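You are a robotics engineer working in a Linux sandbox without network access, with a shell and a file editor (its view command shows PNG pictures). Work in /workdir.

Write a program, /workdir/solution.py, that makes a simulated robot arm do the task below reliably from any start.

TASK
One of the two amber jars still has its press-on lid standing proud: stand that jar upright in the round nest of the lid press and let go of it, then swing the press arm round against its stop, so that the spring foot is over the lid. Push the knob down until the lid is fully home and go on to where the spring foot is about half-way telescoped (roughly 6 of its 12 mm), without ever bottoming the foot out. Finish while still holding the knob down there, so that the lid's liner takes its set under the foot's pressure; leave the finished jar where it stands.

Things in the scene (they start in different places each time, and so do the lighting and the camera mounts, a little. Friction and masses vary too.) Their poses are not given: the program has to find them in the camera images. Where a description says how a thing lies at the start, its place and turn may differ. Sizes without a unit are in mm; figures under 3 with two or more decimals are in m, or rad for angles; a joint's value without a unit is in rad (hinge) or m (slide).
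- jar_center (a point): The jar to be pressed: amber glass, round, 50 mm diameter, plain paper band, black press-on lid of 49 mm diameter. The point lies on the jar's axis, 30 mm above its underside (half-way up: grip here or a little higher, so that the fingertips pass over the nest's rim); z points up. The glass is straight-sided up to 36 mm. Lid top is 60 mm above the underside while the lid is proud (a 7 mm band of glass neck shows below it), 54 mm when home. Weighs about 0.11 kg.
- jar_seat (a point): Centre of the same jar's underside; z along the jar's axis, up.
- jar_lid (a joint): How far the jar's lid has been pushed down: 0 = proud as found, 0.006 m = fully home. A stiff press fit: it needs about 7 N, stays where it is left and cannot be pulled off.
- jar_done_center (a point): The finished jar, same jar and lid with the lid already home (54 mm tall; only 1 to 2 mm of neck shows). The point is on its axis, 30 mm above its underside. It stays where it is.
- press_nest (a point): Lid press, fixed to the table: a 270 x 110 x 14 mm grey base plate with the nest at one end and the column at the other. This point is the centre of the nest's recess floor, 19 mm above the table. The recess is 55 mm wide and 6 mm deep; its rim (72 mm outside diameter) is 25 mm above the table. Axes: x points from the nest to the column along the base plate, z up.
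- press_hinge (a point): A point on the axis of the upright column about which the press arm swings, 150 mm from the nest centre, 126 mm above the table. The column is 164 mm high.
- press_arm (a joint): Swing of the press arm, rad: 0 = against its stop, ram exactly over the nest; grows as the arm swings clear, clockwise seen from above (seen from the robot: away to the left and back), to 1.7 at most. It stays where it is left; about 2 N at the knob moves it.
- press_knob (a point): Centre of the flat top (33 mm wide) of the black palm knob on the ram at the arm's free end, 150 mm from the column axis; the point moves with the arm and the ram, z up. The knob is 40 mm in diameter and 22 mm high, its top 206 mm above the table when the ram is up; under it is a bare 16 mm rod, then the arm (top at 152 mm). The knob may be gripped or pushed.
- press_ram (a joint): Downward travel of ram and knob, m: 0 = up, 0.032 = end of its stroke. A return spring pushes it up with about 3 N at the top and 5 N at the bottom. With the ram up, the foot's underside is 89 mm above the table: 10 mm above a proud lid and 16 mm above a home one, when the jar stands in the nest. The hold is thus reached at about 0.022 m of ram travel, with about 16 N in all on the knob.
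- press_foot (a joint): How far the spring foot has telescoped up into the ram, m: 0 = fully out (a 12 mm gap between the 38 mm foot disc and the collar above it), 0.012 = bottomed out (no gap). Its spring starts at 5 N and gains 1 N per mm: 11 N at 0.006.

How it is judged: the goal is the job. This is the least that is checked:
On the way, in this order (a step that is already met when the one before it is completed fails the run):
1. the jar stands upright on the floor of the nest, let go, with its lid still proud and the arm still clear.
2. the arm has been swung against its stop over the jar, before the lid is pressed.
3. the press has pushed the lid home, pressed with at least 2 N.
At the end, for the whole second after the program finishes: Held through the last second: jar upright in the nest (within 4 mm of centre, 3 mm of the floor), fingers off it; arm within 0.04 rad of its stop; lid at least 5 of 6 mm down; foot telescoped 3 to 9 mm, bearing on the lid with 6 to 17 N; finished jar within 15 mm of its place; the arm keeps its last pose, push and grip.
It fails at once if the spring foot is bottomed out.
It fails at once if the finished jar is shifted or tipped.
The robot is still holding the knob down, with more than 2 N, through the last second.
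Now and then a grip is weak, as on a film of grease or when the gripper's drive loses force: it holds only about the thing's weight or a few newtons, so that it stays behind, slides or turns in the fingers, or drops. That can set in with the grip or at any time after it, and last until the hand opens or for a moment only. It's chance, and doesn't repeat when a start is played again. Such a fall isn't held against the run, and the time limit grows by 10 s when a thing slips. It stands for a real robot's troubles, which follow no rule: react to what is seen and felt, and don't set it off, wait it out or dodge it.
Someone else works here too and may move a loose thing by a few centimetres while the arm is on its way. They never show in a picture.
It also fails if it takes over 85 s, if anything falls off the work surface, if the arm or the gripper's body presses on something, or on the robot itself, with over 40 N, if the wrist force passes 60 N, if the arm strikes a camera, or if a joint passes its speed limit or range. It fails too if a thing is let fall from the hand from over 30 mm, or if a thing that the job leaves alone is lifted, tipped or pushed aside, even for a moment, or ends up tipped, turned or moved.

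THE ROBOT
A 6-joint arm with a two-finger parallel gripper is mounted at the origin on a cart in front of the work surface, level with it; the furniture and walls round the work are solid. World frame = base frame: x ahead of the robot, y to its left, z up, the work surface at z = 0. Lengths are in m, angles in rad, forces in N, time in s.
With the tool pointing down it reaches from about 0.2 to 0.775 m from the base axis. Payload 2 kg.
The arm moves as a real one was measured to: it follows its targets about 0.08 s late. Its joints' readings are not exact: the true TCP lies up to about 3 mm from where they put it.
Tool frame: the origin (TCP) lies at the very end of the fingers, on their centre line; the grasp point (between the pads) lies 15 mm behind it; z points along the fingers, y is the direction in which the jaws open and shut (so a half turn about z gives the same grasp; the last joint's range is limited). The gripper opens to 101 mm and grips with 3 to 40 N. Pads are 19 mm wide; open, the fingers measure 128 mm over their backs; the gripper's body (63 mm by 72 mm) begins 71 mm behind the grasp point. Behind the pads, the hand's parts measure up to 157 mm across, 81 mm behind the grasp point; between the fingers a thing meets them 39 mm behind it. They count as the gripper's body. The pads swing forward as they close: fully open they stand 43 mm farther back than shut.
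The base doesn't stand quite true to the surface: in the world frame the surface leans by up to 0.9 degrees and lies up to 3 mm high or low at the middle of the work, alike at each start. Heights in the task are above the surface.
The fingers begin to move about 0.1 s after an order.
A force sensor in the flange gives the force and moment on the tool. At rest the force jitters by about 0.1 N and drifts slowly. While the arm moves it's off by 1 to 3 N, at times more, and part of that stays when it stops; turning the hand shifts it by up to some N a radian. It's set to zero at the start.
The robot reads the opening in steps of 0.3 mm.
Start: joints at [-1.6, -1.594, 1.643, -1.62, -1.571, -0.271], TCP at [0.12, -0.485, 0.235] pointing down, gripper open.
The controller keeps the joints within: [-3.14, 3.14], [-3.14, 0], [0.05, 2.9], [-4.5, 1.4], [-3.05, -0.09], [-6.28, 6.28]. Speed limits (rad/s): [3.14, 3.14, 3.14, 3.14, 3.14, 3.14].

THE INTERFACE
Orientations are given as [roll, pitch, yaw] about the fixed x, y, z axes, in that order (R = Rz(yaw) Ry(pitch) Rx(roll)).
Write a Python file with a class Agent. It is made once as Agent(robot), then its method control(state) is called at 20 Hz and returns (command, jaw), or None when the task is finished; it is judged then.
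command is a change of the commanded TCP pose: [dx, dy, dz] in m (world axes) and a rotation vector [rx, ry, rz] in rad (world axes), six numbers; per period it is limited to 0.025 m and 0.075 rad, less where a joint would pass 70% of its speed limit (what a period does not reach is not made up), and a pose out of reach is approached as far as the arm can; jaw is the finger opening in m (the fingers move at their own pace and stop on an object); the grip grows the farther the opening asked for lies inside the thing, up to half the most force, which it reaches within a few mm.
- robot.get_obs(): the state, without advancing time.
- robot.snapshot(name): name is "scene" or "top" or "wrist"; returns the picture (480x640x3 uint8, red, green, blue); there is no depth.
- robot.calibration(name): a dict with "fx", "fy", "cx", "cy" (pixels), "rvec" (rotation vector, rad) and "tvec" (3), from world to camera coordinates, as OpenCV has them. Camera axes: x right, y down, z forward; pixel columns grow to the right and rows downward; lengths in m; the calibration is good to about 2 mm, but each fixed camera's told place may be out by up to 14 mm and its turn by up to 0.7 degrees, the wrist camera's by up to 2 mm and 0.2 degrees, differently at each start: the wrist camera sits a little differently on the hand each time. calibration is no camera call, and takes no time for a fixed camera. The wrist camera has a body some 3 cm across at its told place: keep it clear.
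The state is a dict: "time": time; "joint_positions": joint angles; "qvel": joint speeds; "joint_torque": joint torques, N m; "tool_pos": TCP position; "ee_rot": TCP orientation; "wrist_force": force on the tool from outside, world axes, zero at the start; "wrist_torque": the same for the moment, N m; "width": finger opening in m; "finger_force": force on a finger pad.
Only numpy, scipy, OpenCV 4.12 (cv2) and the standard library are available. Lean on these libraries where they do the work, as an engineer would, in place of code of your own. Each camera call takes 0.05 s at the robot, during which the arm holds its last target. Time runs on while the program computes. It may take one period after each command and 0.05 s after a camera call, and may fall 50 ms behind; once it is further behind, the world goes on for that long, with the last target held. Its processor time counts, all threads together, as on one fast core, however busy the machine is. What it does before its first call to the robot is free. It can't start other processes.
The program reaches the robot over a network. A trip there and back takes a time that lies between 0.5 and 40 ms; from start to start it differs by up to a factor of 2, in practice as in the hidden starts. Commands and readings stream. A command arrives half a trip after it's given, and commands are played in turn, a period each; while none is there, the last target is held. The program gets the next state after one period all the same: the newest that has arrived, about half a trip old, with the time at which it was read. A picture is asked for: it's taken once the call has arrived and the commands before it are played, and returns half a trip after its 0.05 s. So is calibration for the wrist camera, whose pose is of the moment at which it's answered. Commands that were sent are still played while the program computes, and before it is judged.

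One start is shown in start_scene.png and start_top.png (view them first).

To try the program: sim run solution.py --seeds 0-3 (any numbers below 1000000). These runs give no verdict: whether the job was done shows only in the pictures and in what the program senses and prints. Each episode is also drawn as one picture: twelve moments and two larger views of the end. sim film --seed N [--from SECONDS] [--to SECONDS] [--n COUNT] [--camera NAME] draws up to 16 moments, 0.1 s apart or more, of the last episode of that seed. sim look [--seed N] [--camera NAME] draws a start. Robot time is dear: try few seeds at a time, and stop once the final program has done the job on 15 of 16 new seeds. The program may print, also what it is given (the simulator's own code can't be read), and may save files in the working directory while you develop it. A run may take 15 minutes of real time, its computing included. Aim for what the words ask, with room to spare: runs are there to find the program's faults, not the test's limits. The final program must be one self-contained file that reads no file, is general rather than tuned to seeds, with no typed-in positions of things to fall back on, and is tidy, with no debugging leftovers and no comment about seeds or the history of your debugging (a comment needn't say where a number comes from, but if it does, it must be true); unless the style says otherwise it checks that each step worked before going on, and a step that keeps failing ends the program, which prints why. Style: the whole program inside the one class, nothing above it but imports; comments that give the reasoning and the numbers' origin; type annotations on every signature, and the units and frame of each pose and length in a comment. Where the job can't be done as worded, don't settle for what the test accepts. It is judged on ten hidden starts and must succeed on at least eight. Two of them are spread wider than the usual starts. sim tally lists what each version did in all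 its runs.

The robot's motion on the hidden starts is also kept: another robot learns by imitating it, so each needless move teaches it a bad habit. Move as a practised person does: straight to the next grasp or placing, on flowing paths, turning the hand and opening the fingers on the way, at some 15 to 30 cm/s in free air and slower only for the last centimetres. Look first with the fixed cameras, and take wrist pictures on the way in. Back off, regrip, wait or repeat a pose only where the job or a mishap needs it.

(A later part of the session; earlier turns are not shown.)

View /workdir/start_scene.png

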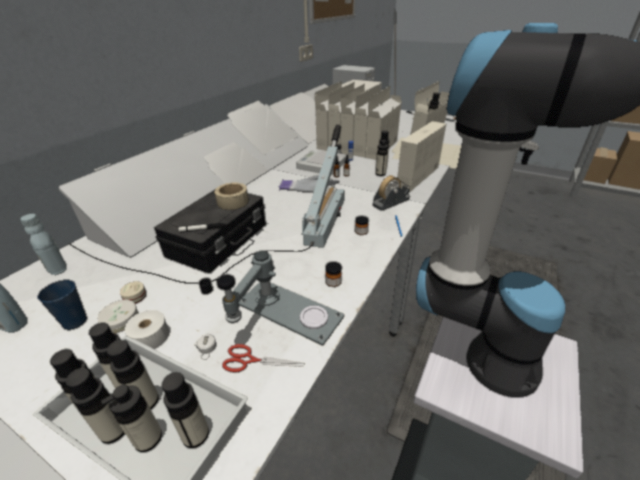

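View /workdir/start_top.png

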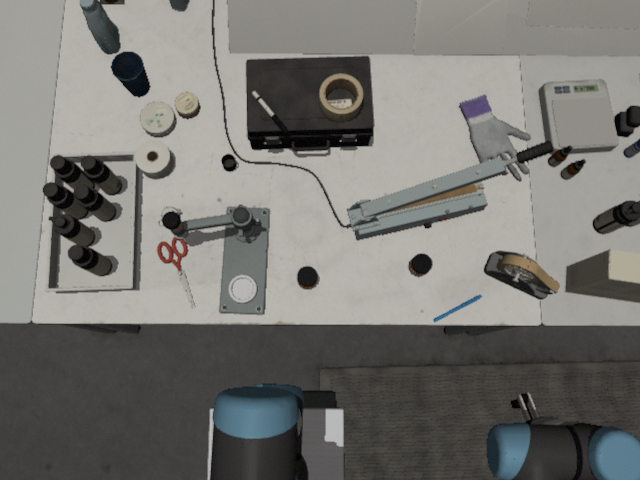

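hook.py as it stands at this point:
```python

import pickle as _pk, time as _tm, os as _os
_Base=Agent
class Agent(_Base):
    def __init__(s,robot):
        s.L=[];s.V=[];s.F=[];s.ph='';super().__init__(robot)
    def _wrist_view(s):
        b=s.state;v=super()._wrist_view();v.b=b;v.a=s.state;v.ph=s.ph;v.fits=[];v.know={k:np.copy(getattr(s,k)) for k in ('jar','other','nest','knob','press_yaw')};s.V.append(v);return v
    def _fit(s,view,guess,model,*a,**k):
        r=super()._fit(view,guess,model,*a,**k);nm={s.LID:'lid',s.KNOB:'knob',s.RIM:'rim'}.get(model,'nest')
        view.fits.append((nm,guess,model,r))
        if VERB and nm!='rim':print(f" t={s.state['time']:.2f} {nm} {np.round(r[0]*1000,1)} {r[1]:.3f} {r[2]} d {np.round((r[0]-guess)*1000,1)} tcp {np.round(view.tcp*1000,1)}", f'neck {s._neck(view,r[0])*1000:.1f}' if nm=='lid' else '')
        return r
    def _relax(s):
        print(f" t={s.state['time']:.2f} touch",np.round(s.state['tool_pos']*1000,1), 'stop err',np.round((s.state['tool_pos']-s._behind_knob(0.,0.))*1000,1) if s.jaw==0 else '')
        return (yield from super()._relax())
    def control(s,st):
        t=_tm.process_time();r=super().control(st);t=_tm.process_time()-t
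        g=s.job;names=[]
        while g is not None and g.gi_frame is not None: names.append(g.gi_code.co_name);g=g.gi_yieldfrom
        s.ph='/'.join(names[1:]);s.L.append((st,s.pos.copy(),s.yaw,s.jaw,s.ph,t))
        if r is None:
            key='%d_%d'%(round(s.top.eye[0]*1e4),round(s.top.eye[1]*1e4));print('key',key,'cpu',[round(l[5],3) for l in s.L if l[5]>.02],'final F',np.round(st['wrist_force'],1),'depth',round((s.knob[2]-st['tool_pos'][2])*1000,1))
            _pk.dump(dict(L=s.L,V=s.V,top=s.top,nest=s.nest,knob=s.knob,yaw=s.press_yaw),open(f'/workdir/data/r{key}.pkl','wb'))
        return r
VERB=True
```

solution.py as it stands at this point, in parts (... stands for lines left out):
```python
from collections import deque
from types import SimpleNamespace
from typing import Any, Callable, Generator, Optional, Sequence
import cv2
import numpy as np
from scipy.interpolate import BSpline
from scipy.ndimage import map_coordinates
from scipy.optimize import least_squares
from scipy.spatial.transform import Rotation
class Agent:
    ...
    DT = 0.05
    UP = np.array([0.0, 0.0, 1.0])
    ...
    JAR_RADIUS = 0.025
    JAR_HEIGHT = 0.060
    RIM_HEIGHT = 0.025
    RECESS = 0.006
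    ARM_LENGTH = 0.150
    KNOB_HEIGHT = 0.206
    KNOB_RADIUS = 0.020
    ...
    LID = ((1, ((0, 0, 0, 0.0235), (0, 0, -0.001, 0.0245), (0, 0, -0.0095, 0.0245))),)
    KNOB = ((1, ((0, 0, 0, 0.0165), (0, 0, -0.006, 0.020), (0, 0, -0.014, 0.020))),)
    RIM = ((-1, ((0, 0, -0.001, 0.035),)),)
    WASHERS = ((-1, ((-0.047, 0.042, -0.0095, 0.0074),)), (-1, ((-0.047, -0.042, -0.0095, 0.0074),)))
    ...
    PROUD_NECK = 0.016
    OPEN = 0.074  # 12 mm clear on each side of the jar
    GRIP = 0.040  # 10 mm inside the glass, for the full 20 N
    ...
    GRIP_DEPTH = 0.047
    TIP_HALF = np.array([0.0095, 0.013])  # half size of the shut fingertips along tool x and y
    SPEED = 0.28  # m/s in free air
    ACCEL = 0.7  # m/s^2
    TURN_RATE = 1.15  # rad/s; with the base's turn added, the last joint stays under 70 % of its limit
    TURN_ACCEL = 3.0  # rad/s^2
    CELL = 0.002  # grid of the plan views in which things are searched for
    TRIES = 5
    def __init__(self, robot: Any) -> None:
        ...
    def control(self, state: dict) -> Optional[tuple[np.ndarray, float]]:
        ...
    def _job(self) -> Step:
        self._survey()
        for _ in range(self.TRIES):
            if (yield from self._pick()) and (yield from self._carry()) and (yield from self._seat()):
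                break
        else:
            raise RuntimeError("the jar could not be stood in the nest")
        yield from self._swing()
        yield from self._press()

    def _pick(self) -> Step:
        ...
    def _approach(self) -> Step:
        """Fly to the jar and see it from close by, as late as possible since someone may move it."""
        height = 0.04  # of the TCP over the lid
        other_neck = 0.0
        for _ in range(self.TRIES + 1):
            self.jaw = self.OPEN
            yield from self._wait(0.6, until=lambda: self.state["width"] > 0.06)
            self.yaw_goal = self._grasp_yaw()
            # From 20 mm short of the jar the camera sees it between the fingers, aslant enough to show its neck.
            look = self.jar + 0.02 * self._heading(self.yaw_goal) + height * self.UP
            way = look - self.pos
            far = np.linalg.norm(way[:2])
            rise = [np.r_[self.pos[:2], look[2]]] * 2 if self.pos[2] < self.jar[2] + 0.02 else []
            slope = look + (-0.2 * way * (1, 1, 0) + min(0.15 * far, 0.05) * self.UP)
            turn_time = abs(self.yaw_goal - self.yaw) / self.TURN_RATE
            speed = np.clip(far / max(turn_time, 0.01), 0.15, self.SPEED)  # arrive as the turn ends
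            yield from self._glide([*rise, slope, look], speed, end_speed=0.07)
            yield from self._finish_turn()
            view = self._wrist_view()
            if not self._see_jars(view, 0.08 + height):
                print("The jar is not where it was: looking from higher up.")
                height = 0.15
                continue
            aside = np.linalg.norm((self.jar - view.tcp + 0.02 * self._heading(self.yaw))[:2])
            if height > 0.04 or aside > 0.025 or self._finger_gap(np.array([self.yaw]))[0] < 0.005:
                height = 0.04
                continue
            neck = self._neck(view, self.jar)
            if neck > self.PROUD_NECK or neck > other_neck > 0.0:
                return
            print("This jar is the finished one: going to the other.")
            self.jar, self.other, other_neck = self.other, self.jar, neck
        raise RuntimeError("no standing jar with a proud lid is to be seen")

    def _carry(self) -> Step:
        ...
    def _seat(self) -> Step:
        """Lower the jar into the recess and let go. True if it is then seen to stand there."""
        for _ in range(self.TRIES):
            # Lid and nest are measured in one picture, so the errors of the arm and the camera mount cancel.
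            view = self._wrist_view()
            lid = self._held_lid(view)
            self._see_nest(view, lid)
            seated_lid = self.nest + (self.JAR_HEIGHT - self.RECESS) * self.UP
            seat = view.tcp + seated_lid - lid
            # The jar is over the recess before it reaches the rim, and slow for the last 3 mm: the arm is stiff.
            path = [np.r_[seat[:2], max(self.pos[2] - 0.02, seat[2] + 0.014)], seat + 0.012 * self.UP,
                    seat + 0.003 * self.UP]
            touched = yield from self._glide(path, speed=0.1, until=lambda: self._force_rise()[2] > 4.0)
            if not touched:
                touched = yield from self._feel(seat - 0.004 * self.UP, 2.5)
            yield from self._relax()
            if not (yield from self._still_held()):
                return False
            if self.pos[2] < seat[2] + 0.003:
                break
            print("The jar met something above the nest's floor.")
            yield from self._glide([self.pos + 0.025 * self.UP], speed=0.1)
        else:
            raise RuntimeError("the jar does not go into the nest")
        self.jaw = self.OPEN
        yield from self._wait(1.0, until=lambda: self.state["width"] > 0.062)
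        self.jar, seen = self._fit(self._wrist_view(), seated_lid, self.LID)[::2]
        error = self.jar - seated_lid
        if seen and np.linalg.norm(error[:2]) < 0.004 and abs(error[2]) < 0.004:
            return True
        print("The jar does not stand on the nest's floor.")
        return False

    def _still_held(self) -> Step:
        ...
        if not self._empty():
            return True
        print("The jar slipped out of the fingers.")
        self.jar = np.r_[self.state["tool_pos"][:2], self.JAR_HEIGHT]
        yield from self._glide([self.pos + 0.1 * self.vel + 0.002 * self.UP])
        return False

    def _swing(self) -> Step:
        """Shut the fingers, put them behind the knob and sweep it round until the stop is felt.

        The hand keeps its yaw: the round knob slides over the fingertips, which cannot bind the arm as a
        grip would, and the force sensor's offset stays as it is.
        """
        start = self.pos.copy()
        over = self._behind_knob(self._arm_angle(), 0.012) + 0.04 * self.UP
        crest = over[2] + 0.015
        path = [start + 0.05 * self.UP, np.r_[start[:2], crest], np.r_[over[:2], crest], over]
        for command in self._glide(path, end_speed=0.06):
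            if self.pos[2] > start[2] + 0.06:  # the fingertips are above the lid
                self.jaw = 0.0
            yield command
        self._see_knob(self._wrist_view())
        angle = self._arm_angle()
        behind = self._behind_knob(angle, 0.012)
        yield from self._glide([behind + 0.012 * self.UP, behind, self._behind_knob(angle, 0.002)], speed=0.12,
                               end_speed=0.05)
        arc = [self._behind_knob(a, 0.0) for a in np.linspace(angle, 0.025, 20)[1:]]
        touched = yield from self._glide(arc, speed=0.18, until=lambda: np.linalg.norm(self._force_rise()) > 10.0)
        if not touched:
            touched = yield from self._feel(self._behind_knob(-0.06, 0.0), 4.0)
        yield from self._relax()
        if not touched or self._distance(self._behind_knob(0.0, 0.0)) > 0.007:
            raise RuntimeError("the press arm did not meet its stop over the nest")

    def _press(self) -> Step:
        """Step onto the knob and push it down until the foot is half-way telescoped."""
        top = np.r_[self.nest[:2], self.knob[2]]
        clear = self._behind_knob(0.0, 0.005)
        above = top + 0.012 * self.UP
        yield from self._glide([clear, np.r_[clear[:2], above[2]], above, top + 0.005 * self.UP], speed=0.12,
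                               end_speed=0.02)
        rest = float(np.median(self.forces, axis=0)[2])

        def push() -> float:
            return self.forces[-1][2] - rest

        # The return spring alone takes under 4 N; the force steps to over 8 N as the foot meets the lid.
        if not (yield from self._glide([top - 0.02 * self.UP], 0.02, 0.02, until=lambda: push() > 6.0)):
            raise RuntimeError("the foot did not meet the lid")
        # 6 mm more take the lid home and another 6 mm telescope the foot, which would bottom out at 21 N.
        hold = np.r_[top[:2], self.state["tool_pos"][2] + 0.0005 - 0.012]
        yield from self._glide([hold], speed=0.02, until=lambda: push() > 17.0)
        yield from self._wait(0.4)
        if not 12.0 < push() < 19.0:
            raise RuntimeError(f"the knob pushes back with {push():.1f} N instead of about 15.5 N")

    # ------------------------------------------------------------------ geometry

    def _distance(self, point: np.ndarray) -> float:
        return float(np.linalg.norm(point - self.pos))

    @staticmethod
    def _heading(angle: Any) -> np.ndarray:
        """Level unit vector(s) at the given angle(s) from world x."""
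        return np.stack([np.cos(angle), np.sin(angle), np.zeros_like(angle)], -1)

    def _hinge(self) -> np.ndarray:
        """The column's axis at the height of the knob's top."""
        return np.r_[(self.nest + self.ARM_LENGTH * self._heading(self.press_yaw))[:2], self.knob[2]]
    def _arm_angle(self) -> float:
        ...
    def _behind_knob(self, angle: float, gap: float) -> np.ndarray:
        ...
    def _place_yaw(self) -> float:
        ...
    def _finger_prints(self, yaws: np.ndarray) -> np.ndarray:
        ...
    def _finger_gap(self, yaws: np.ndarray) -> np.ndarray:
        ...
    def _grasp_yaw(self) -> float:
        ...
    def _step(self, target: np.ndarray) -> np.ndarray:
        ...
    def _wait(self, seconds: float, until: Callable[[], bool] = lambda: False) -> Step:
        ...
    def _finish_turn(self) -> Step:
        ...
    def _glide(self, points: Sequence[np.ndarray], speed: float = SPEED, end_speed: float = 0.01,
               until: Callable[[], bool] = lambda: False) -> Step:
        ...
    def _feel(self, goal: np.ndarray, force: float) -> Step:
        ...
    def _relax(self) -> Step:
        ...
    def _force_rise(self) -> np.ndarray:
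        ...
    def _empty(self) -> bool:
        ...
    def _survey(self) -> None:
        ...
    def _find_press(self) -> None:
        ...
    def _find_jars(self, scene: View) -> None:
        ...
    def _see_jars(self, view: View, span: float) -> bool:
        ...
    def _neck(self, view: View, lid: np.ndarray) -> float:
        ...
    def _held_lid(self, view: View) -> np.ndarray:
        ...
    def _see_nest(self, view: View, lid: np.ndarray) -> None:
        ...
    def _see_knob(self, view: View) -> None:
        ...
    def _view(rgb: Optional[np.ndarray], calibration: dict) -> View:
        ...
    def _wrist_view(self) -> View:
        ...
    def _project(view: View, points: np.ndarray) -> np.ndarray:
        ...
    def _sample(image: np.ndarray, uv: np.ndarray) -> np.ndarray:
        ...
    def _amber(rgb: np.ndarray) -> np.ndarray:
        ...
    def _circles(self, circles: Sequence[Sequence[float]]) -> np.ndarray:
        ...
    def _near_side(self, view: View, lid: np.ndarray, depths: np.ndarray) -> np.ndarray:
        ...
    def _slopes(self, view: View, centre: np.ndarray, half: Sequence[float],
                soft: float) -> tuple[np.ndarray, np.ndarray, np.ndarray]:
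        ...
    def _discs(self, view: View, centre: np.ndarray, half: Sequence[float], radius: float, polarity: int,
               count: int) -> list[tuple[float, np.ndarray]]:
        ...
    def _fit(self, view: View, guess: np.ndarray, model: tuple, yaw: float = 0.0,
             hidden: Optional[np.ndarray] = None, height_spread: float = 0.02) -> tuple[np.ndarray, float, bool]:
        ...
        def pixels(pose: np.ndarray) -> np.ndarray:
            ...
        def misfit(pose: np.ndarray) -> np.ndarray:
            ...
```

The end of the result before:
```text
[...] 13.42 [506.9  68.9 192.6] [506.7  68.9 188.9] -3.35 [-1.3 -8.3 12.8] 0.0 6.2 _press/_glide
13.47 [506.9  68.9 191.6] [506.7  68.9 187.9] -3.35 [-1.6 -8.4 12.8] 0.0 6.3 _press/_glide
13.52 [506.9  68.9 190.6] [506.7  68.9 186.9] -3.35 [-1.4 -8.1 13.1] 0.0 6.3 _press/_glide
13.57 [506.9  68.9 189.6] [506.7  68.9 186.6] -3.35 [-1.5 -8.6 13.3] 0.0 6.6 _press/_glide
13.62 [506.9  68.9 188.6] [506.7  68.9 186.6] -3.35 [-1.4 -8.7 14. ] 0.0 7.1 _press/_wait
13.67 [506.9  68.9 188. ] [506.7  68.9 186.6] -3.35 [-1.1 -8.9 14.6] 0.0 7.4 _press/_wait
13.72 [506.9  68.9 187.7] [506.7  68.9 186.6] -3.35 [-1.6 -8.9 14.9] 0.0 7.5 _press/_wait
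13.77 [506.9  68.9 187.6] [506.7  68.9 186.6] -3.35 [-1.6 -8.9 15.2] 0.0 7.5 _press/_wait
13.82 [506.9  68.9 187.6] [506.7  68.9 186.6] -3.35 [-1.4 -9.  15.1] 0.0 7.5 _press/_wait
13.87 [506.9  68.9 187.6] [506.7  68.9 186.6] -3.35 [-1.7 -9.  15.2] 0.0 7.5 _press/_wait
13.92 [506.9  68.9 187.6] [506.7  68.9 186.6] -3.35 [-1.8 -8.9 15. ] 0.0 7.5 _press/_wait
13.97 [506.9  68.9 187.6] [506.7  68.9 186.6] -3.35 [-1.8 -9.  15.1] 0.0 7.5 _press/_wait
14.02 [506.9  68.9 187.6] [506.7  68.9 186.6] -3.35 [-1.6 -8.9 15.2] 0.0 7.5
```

```bash
cd /workdir; python3 - <<'E'
s=open('solution.py').read()
a=s.index("    def _swing(self)");b=s.index("    # ------------------------------------------------------------------ geometry")
s=s[:a]+'''    def _swing(self) -> Step:
        """Shut the fingers, put them behind the knob and sweep it round. True if the stop is felt over the nest.

        The hand keeps its yaw: the round knob slides over the fingertips, which cannot bind the arm as a
        grip would, and the force sensor's offset stays as it is.
        """
        start = self.pos.copy()
        over = self._behind_knob(self._arm_angle(), 0.012) + 0.04 * self.UP
        crest = over[2] + 0.015
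        path = [start + 0.05 * self.UP, np.r_[start[:2], crest], np.r_[over[:2], crest], over]
        for command in self._glide(path, end_speed=0.06):
            if self.pos[2] > start[2] + 0.06:  # the fingertips are above the lid
                self.jaw = 0.0
            yield command
        self._see_knob(self._wrist_view())
        angle = self._arm_angle()
        behind = self._behind_knob(angle, 0.012)
        # Meet the knob gently, sweep briskly to 4 mm before the stop, and feel for it.
        yield from self._glide([behind + 0.012 * self.UP, behind, self._behind_knob(angle, 0.003)], 0.12, 0.04)
        yield from self._glide([self._behind_knob(angle, -0.003)], 0.04, 0.04)
        arc = [self._behind_knob(a, 0.0) for a in np.arange(0.025, max(angle - 0.06, 0.03), 0.07)[::-1]]
        touched = yield from self._glide(arc, speed=0.18, until=lambda: np.linalg.norm(self._force_rise()) > 15.0)
        if not touched:
            touched = yield from self._feel(self._behind_knob(-0.06, 0.0), 4.0)
        yield from self._relax()
        if touched and self._distance(self._behind_knob(0.0, 0.0)) < 0.005:
            return True
        print("The press arm did not meet its stop over the nest.")
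        spoke = self.pos - self._hinge()
        self.knob = self._hinge() + self.ARM_LENGTH * self._heading(np.arctan2(spoke[1], spoke[0]) + 0.2)
        return False

    def _press(self) -> Step:
        """Step onto the knob and push it down until the foot is half-way telescoped. True if the force agrees."""
        top = np.r_[self.nest[:2], self.knob[2]]
        clear = self._behind_knob(0.0, 0.005)
        above = top + 0.012 * self.UP
        yield from self._glide([clear, np.r_[clear[:2], above[2]], above, top + 0.005 * self.UP], 0.12, 0.02)
        rest = float(np.median(self.forces, axis=0)[2])

        def push() -> float:
            return self.forces[-1][2] - rest

        # The return spring takes about 4 N; the force steps to over 8 N as the foot meets the lid.
        if not (yield from self._glide([top - 0.022 * self.UP], 0.02, 0.02, until=lambda: push() > 6.5)):
            raise RuntimeError("the foot did not meet the lid")
        # From there, 6 mm take the lid home and 6 mm telescope the foot. The step is felt about 0.5 mm late
        # and the arm gives 1 mm under the load. The foot would bottom out at 22 N, so stop well before that.
        hold = np.r_[top[:2], self.state["tool_pos"][2] - 0.0125]
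        if (yield from self._glide([hold], speed=0.02, until=lambda: push() > 17.5)):
            yield from self._relax()
        yield from self._wait(0.3)
        # A lid that had stuck on the way would have stopped the stroke short.
        if not 13.0 < push() < 19.5 or self.pos[2] > hold[2] + 0.003:
            raise RuntimeError(f"the lid is not home: {push():.1f} N, {1000 * (self.pos - hold)[2]:.1f} mm short")

'''.replace(" True if the force agrees.","")+s[b:]
s=s.replace('''        yield from self._swing()
''','''        for _ in range(self.TRIES):
            if (yield from self._swing()):
                break
        else:
            raise RuntimeError("the press arm cannot be swung against its stop")
''')
s=s.replace('''aside > 0.025 or''','''aside > 0.035 or''')
s=s.replace('''                return
            print("This jar''','''                return
            if aside > 0.015:  # a finger may hide part of the neck
                continue
            print("This jar''')
open('solution.py','w').write(s)
h=open('hook.py').read()
h=h.replace("    def _relax(s):","""    def _find_jars(s,scene):
        super()._find_jars(scene)
        if SWAP: s.jar,s.other=s.other,s.jar
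    def _relax(s):""").replace("if VERB and nm!='rim':","if VERB and nm!='rim' and (r[2] or nm!='lid' or not 'approach' in s.ph):")+"SWAP=False\n"
open('hook.py','w').write(h)
E
cat solution.py hook.py > dev.py; sim run dev.py --seeds 2-7; (cat dev.py; echo SWAP=True) > dev2.py;  sim run dev2.py --seeds 8-11
```

```text
seed 2: ran (15.8 s, 0.12 s of it while the program computed)
  peaks (forces smoothed over 0.04 s; joint_speed as a share of its limit): {'wrist_N': 17.13, 'joint_speed': 0.53}; upsets: ['jar was moved 19 mm at 1.3 s']
  printed:
     t=1.93 lid [ 455.9 -400.8   58. ] 0.014 True d [ 1.9  1.2 -2. ] tcp [ 431.  -403.3  102.4] neck 18.6
     t=6.20 lid [483.2 164.  124.8] 0.003 True d [-0.5  0.5  2.2] tcp [483.7 163.5  75.6] neck 17.8
     t=6.20 nest [472.3 155.9  26.3] -0.168 True d [ 0.1 -0.   1. ] tcp [483.7 163.5  75.6] 
     t=7.20 touch [472.8 155.4  30.9] stop err 
     t=7.57 lid [472.6 155.5  79.2] 0.033 True d [ 0.3 -0.4 -1. ] tcp [472.8 155.4  30.9] neck 17.8
     t=9.43 knob [612.8 280.5 205.6] -0.018 True d [ 0.5  0.6 -1.7] tcp [655.9 274.5 233.4] 
     t=12.08 touch [481.3 186.7 188.8] stop err [-0.1 -1.   0.2]
    Done: the lid is home and the knob is held down.
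    key 2397_-754 cpu [0.132, 0.028, 0.022] final F [-8.2 -0.7 16.4] depth 19.2
seed 3: ran (15.02 s, 0.11 s of it while the program computed)
  peaks (forces smoothed over 0.04 s; joint_speed as a share of its limit): {'wrist_N': 16.69, 'joint_speed': 0.55}; upsets: ['jar was moved 25 mm at 1.3 s']
  printed:
     t=2.31 lid [ 482.9 -190.6   59.2] 0.027 True d [ 0.9  1.4 -0.8] tcp [ 473.1 -224.5  101.8] neck 19.2
     t=2.31 lid [ 397.2 -310.2   52.6] -0.013 True d [ 1.2 -4.2 -7.4] tcp [ 473.1 -224.5  101.8] neck 13.6
     t=5.67 lid [503.5 109.7 122.6] 0.001 True d [-0.2 -0.1 -0.1] tcp [503.7 109.8  75.7] neck 18.2
     t=5.67 nest [502.1 119.4  27.2] 0.029 True d [1.6 0.4 2.2] tcp [503.7 109.8  75.7] 
     t=6.67 touch [502.4 119.5  34. ] stop err 
     t=7.04 lid [502.4 119.5  80.5] 0.001 True d [ 0.4  0.1 -0.8] tcp [502.4 119.5  34. ] neck 18.2
     t=8.86 knob [590.3 260.5 207.4] 0.002 True d [ 0.2 -0.9 -0.9] tcp [631.7 271.3 233.5] 
     t=11.26 touch [505.  152.5 190.5] stop err [0.3 0.2 0.1]
    Done: the lid is home and the knob is held down.
    key 2540_-753 cpu [0.12, 0.032, 0.023] final F [-5.8 -2.1 15.4] depth 20.3
seed 4: ran (15.11 s, 0.11 s of it while the program computed)
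  peaks (forces smoothed over 0.04 s; joint_speed as a share of its limit): {'wrist_N': 17.22, 'joint_speed': 0.58}
  printed:
     t=2.51 lid [470.8 -93.6  57.3] -0.032 True d [ 0.8  0.4 -2.7] tcp [434.5 -88.9 102.8] neck 16.6
     t=5.47 lid [491.5  81.9 123.1] -0.007 False d [-0.2 -0.   0.8] tcp [491.6  82.   75.3] neck 17.4
     t=5.47 lid [491.8  82.  122.2] -0.017 False d [0.1 0.  5.9] tcp [491.6  82.   75.3] neck 17.4
     t=5.47 lid [491.9  82.  103.3] -0.001 False d [ 0.3 -0.  -7. ] tcp [491.6  82.   75.3] neck 6.8
     t=5.47 lid [492.1  81.9 102.8] -0.001 True d [ 0.5 -0.  -1.5] tcp [491.6  82.   75.3] neck 7.0
     t=5.47 nest [500.4  77.1  24.4] -0.168 True d [ 0.3 -0.1 -0.3] tcp [491.6  82.   75.3] 
     t=6.67 touch [499.8  77.2  47.1] stop err 
     t=7.04 lid [500.1  75.8  77.4] -0.032 True d [-0.3 -1.3 -1.1] tcp [499.8  77.2  47.1] neck 17.6
     t=8.85 knob [641.8 201.  204.7] -0.021 True d [ 1.4 -0.1 -0.7] tcp [680.4 196.9 231.4] 
     t=11.45 touch [509.7 108.4 187.9] stop err [ 0.1 -0.5  0.1]
    Done: the lid is home and the knob is held down.
    key 2505_-669 cpu [0.122, 0.025, 0.041] final F [-3.5  5.4 16.7] depth 18.3
seed 5: ran (19.73 s, 0.17 s of it while the program computed)
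  peaks (forces smoothed over 0.04 s; joint_speed as a share of its limit): {'wrist_N': 17.33, 'joint_speed': 0.53}
  printed:
     t=2.07 lid [ 448.7 -343.4   50.5] 0.028 True d [ 2.7  0.6 -9.5] tcp [ 426.5 -276.1  103.3] neck 14.0
     t=2.07 lid [ 445.3 -261.9   57.3] -0.040 True d [ 1.3  2.1 -2.7] tcp [ 426.5 -276.1  103.3] neck 18.4
     t=5.42 lid [477.   60.6 120.4] -0.022 False d [ 1.3  0.7 -1.4] tcp [475.6  59.9  74.9] neck 18.0
     t=5.42 lid [476.5  60.5 121.8] -0.003 False d [0.9 0.6 5.9] tcp [475.6  59.9  74.9] neck 17.8
     t=5.42 lid [475.6  60.4 105.9] -0.003 False d [-0.   0.5 -4. ] tcp [475.6  59.9  74.9] neck 6.8
     t=5.42 lid [476.4  60.5 103.9] -0.000 False d [ 0.7  0.6 -0. ] tcp [475.6  59.9  74.9] neck 6.8
     t=5.42 lid [476.7  60.5 102.8] 0.012 False d [1.1 0.6 4.9] tcp [475.6  59.9  74.9] neck 6.8
     t=5.42 lid [479.6  60.7  94.7] 0.031 True d [4.  0.7 2.9] tcp [475.6  59.9  74.9] neck 6.8
     t=5.42 nest [473.5  62.1  25.3] -0.090 True d [-0.1 -0.   1.1] tcp [475.6  59.9  74.9] 
     t=6.58 touch [469.4  61.4  55.8] stop err 
     t=6.95 lid [471.4  60.9  78.7] -0.003 False d [-2.1 -1.2 -0.6] tcp [469.4  61.4  55.8] neck 7.4
    The jar does not stand on the nest's floor.
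     t=7.92 lid [472.7  61.3  76.6] 0.041 True d [ 1.2  0.5 -2.2] tcp [455.6  62.4 119.8] neck 18.8
     t=10.23 lid [472.3  62.8 124.1] -0.003 False d [-1.   0.7  1.1] tcp [473.3  62.1  76. ] neck 17.4
     t=10.23 lid [472.1  62.7 124.5] 0.006 True d [-1.2  0.6  7.4] tcp [473.3  62.1  76. ] neck 17.4
     t=10.23 nest [473.6  62.2  25.1] -0.090 True d [-0.1  0.   1.3] tcp [473.3  62.1  76. ] 
     t=11.28 touch [475.   61.5  29.7] stop err 
     t=11.65 lid [474.2  62.1  77.6] 0.016 True d [ 0.7 -0.  -1.4] tcp [475.   61.5  29.7] neck 17.4
     t=13.47 knob [575.9 190.9 204.2] 0.004 True d [ 0.4  0.7 -1.8] tcp [617.5 197.6 231.2] 
     t=16.07 touch [480.2  93.8 187.3] stop err [ 0.1 -0.7  0.1]
    Done: the lid is home and the knob is held down.
    key 2272_-683 cpu [0.129, 0.026, 0.058, 0.027, 0.031] final F [-3.  -2.2 17.1] depth 18.2
seed 6: ran (15.68 s, 0.11 s of it while the program computed)
  peaks (forces smoothed over 0.04 s; joint_speed as a share of its limit): {'wrist_N': 17.61, 'joint_speed': 0.51}
  printed:
     t=2.32 lid [ 510.6 -354.5   60.6] 0.000 True d [ 0.6 -0.5  0.6] tcp [ 490.1 -358.1  102.3] neck 18.8
     t=5.83 lid [447.8   8.6 123.4] -0.002 True d [-0.   0.7  1.4] tcp [447.8   7.9  75.1] neck 18.0
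     t=5.83 nest [447.6  12.1  27.1] -0.052 True d [ 0.1 -0.1  1.8] tcp [447.8   7.9  75.1] 
     t=6.83 touch [447.7  11.4  32.2] stop err 
     t=7.20 lid [448.   12.1  80.1] -0.023 True d [ 0.4 -0.  -1. ] tcp [447.7  11.4  32.2] neck 18.0
     t=9.12 knob [593.3 153.7 206.7] -0.005 True d [-0.4 -0.4 -1.3] tcp [632.4 148.6 233.6] 
     t=11.87 touch [453.2  44.1 189.8] stop err [ 0.1 -0.6  0.1]
    Done: the lid is home and the knob is held down.
    key 2314_-850 cpu [0.124, 0.032, 0.026] final F [-4.9 -3.9 17.2] depth 21.3
seed 7: ran (14.97 s, 0.12 s of it while the program computed)
  peaks (forces smoothed over 0.04 s; joint_speed as a share of its limit): {'wrist_N': 17.22, 'joint_speed': 0.5}
  printed:
     t=2.37 lid [ 441.2 -291.3   58.2] 0.031 True d [ 1.2  0.7 -1.8] tcp [ 423.9 -287.   101.6] neck 19.6
     t=2.37 lid [ 465.4 -195.1   55.3] -0.003 True d [ 3.4  0.9 -4.7] tcp [ 423.9 -287.   101.6] neck 12.2
     t=5.63 lid [460.9  13.2 125.2] 0.012 True d [-0.8 -0.5  1.9] tcp [461.7  13.7  76.3] neck 18.2
     t=5.63 nest [456.9  11.6  25.6] -0.111 True d [ 0.2 -0.2  0.6] tcp [461.7  13.7  76.3] 
     t=6.58 touch [457.7  12.1  30.5] stop err 
     t=6.94 lid [457.2  11.6  79. ] 0.008 True d [ 0.4 -0.  -0.6] tcp [457.7  12.1  30.5] neck 18.2
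     t=8.76 knob [575.1 141.1 205.4] 0.000 True d [ 0.2 -0.5 -1.2] tcp [614.4 143.2 232.5] 
     t=11.26 touch [464.6  44.  188.5] stop err [0.4 0.3 0.1]
    Done: the lid is home and the knob is held down.
    key 2459_-593 cpu [0.126, 0.028, 0.022] final F [-7.5 -1.6 16.8] depth 19.5
seed 2 drawn, picture: /workdir/pics/film_31_2.png
seed 3 drawn, picture: /workdir/pics/film_31_3.png
seed 4 drawn, picture: /workdir/pics/film_31_4.png
seed 5 drawn, picture: /workdir/pics/film_31_5.png
seed 6 drawn, picture: /workdir/pics/film_31_6.png
seed 7 drawn, picture: /workdir/pics/film_31_7.png
6 run
seed 8: ran (15.98 s, 0.11 s of it while the program computed)
  peaks (forces smoothed over 0.04 s; joint_speed as a share of its limit): {'wrist_N': 16.71, 'joint_speed': 0.5}; upsets: ['jar was moved 16 mm at 2.5 s']
  printed:
     t=2.16 lid [ 428.3 -319.5   51.5] 0.006 True d [ 4.3  0.5 -8.5] tcp [ 401.9 -328.3  103.3] neck 14.2
    This jar is the finished one: going to the other.
     t=3.17 lid [ 503.1 -143.9   59.2] -0.007 True d [ 0.8 -0.3 -0.8] tcp [ 474.9 -163.2  102.7] neck 19.2
     t=3.17 lid [ 425.  -312.2   32. ] -0.023 True d [  2.7 -14.6 -28. ] tcp [ 474.9 -163.2  102.7] neck 4.4
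     t=6.29 lid [465.2  91.3 124. ] 0.005 True d [-0.5 -0.6  1.8] tcp [465.7  91.9  75.2] neck 18.4
     t=6.29 nest [463.6  96.5  26.5] 0.111 True d [ 0.2 -0.   1.1] tcp [465.7  91.9  75.2] 
     t=7.24 touch [464.   97.2  31.5] stop err 
     t=7.60 lid [463.8  96.5  79.5] -0.010 True d [ 0.3  0.  -0.9] tcp [464.   97.2  31.5] neck 18.2
     t=9.52 knob [578.  259.2 206. ] -0.003 True d [ 0.4  0.7 -1.5] tcp [619.3 261.9 232.3] 
     t=12.27 touch [463.8 130.  189.1] stop err [0.3 0.5 0.1]
    Done: the lid is home and the knob is held down.
    key 2259_-656 cpu [0.123, 0.028, 0.029, 0.021] final F [-6.   7.3 16.1] depth 19.4
seed 9: ran (16.65 s, 0.12 s of it while the program computed)
  peaks (forces smoothed over 0.04 s; joint_speed as a share of its limit): {'wrist_N': 17.45, 'joint_speed': 0.57}; upsets: ['jar was moved 22 mm at 2.7 s']
  printed:
     t=2.27 lid [ 423.  -177.    52.5] -0.007 True d [ 3.   1.  -7.5] tcp [ 413.1 -175.1  102.3] neck 11.0
    This jar is the finished one: going to the other.
     t=3.43 lid [ 487.2 -383.8   59.5] -0.012 True d [ 0.2 -0.9 -0.5] tcp [ 486.  -374.1  101.8] neck 17.0
     t=6.80 lid [441.1 -57.2 124.7] 0.013 True d [-0.7  0.9  2.1] tcp [441.8 -58.1  75.7] neck 17.0
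     t=6.80 nest [424.  -63.3  25.7] 0.109 True d [ 0.1 -0.1  0.9] tcp [441.8 -58.1  75.7] 
     t=7.80 touch [424.6 -64.2  31. ] stop err 
     t=8.17 lid [424.2 -63.5  79.4] 0.080 True d [ 0.2 -0.2 -0.3] tcp [424.6 -64.2  31. ] neck 17.2
     t=10.03 knob [531.   96.6 205.6] -0.003 True d [ 1.  -0.1 -1.1] tcp [571.1 100.7 233.3] 
     t=12.88 touch [424.3 -31.2 188.6] stop err [ 0.2 -0.9  0. ]
    Done: the lid is home and the knob is held down.
    key 2299_-686 cpu [0.126, 0.022] final F [-8.9  0.8 16.5] depth 20.4
seed 10: ran (15.87 s, 0.12 s of it while the program computed)
  peaks (forces smoothed over 0.04 s; joint_speed as a share of its limit): {'wrist_N': 16.6, 'joint_speed': 0.5}
  printed:
     t=2.38 lid [ 497.5 -340.2   51.4] 0.018 True d [ 5.5 -0.2 -8.6] tcp [ 467.4 -327.1  103.1] neck 13.6
     t=2.38 lid [ 433.1 -193.3   58. ] -0.020 True d [ 1.1  4.7 -2. ] tcp [ 467.4 -327.1  103.1] neck 18.6
    This jar is the finished one: going to the other.
     t=3.30 lid [ 434.  -194.1   56.9] -0.006 True d [ 0.8 -0.8 -1.1] tcp [ 415.1 -194.1  100.8] neck 19.0
     t=6.52 lid [486.2  76.6 126. ] -0.011 True d [-1.4 -1.   2. ] tcp [487.6  77.6  77. ] neck 18.2
     t=6.52 nest [488.4  70.   25.5] -0.142 True d [ 0.7 -0.2  0.4] tcp [487.6  77.6  77. ] 
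     t=7.52 touch [489.7  71.   29.9] stop err 
     t=7.88 lid [488.4  69.8  78.1] -0.009 True d [-0.  -0.1 -1.5] tcp [489.7  71.   29.9] neck 18.2
     t=9.75 knob [621.4 197.5 205.2] -0.001 True d [ 1.  -0.5 -1.3] tcp [663.1 195.1 231.8] 
     t=12.20 touch [497.5 103.1 188.4] stop err [0.7 1.2 0.2]
    Done: the lid is home and the knob is held down.
    key 2404_-768 cpu [0.123, 0.026, 0.024, 0.02] final F [-3.7  2.  15.8] depth 18.4
seed 11: ran (16.07 s, 0.12 s of it while the program computed)
  peaks (forces smoothed over 0.04 s; joint_speed as a share of its limit): {'wrist_N': 16.74, 'joint_speed': 0.5}
  printed:
     t=2.12 lid [ 451.1 -363.2   51.3] -0.007 True d [ 5.1  0.8 -8.7] tcp [ 407.3 -367.   103.7] neck 13.2
     t=2.44 lid [ 451.2 -363.4   51. ] -0.016 True d [ 2.1 -0.2 -0.3] tcp [ 427.9 -364.5   93. ] neck 13.2
    This jar is the finished one: going to the other.
     t=3.91 lid [497.2 -70.   57.6] -0.006 True d [ 2.1  1.3 -2.4] tcp [477.2 -78.9 102. ] neck 18.8
     t=6.62 lid [457.4  74.2 124.7] 0.003 True d [-0.6  0.8  2.1] tcp [458.1  73.4  75.6] neck 18.0
     t=6.62 nest [476.3  74.4  25.4] -0.193 True d [-0.2 -0.3  0.4] tcp [458.1  73.4  75.6] 
     t=7.72 touch [477.1  73.6  29.9] stop err 
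     t=8.09 lid [476.8  74.2  78.6] -0.012 True d [ 0.5 -0.3 -0.8] tcp [477.1  73.6  29.9] neck 18.2
     t=9.91 knob [596.6 193.  204. ] -0.031 True d [ 0.3  0.6 -2.4] tcp [639.6 193.2 232.4] 
     t=12.46 touch [486.  104.8 187.1] stop err [-0.2 -1.1  0.1]
    Done: the lid is home and the knob is held down.
    key 2239_-699 cpu [0.132, 0.023, 0.025, 0.025, 0.022] final F [-6.9  2.9 16.9] depth 17.4
seed 8 drawn, picture: /workdir/pics/film_35_8.png
seed 9 drawn, picture: /workdir/pics/film_35_9.png
seed 10 drawn, picture: /workdir/pics/film_35_10.png
seed 11 drawn, picture: /workdir/pics/film_35_11.png
4 run
```

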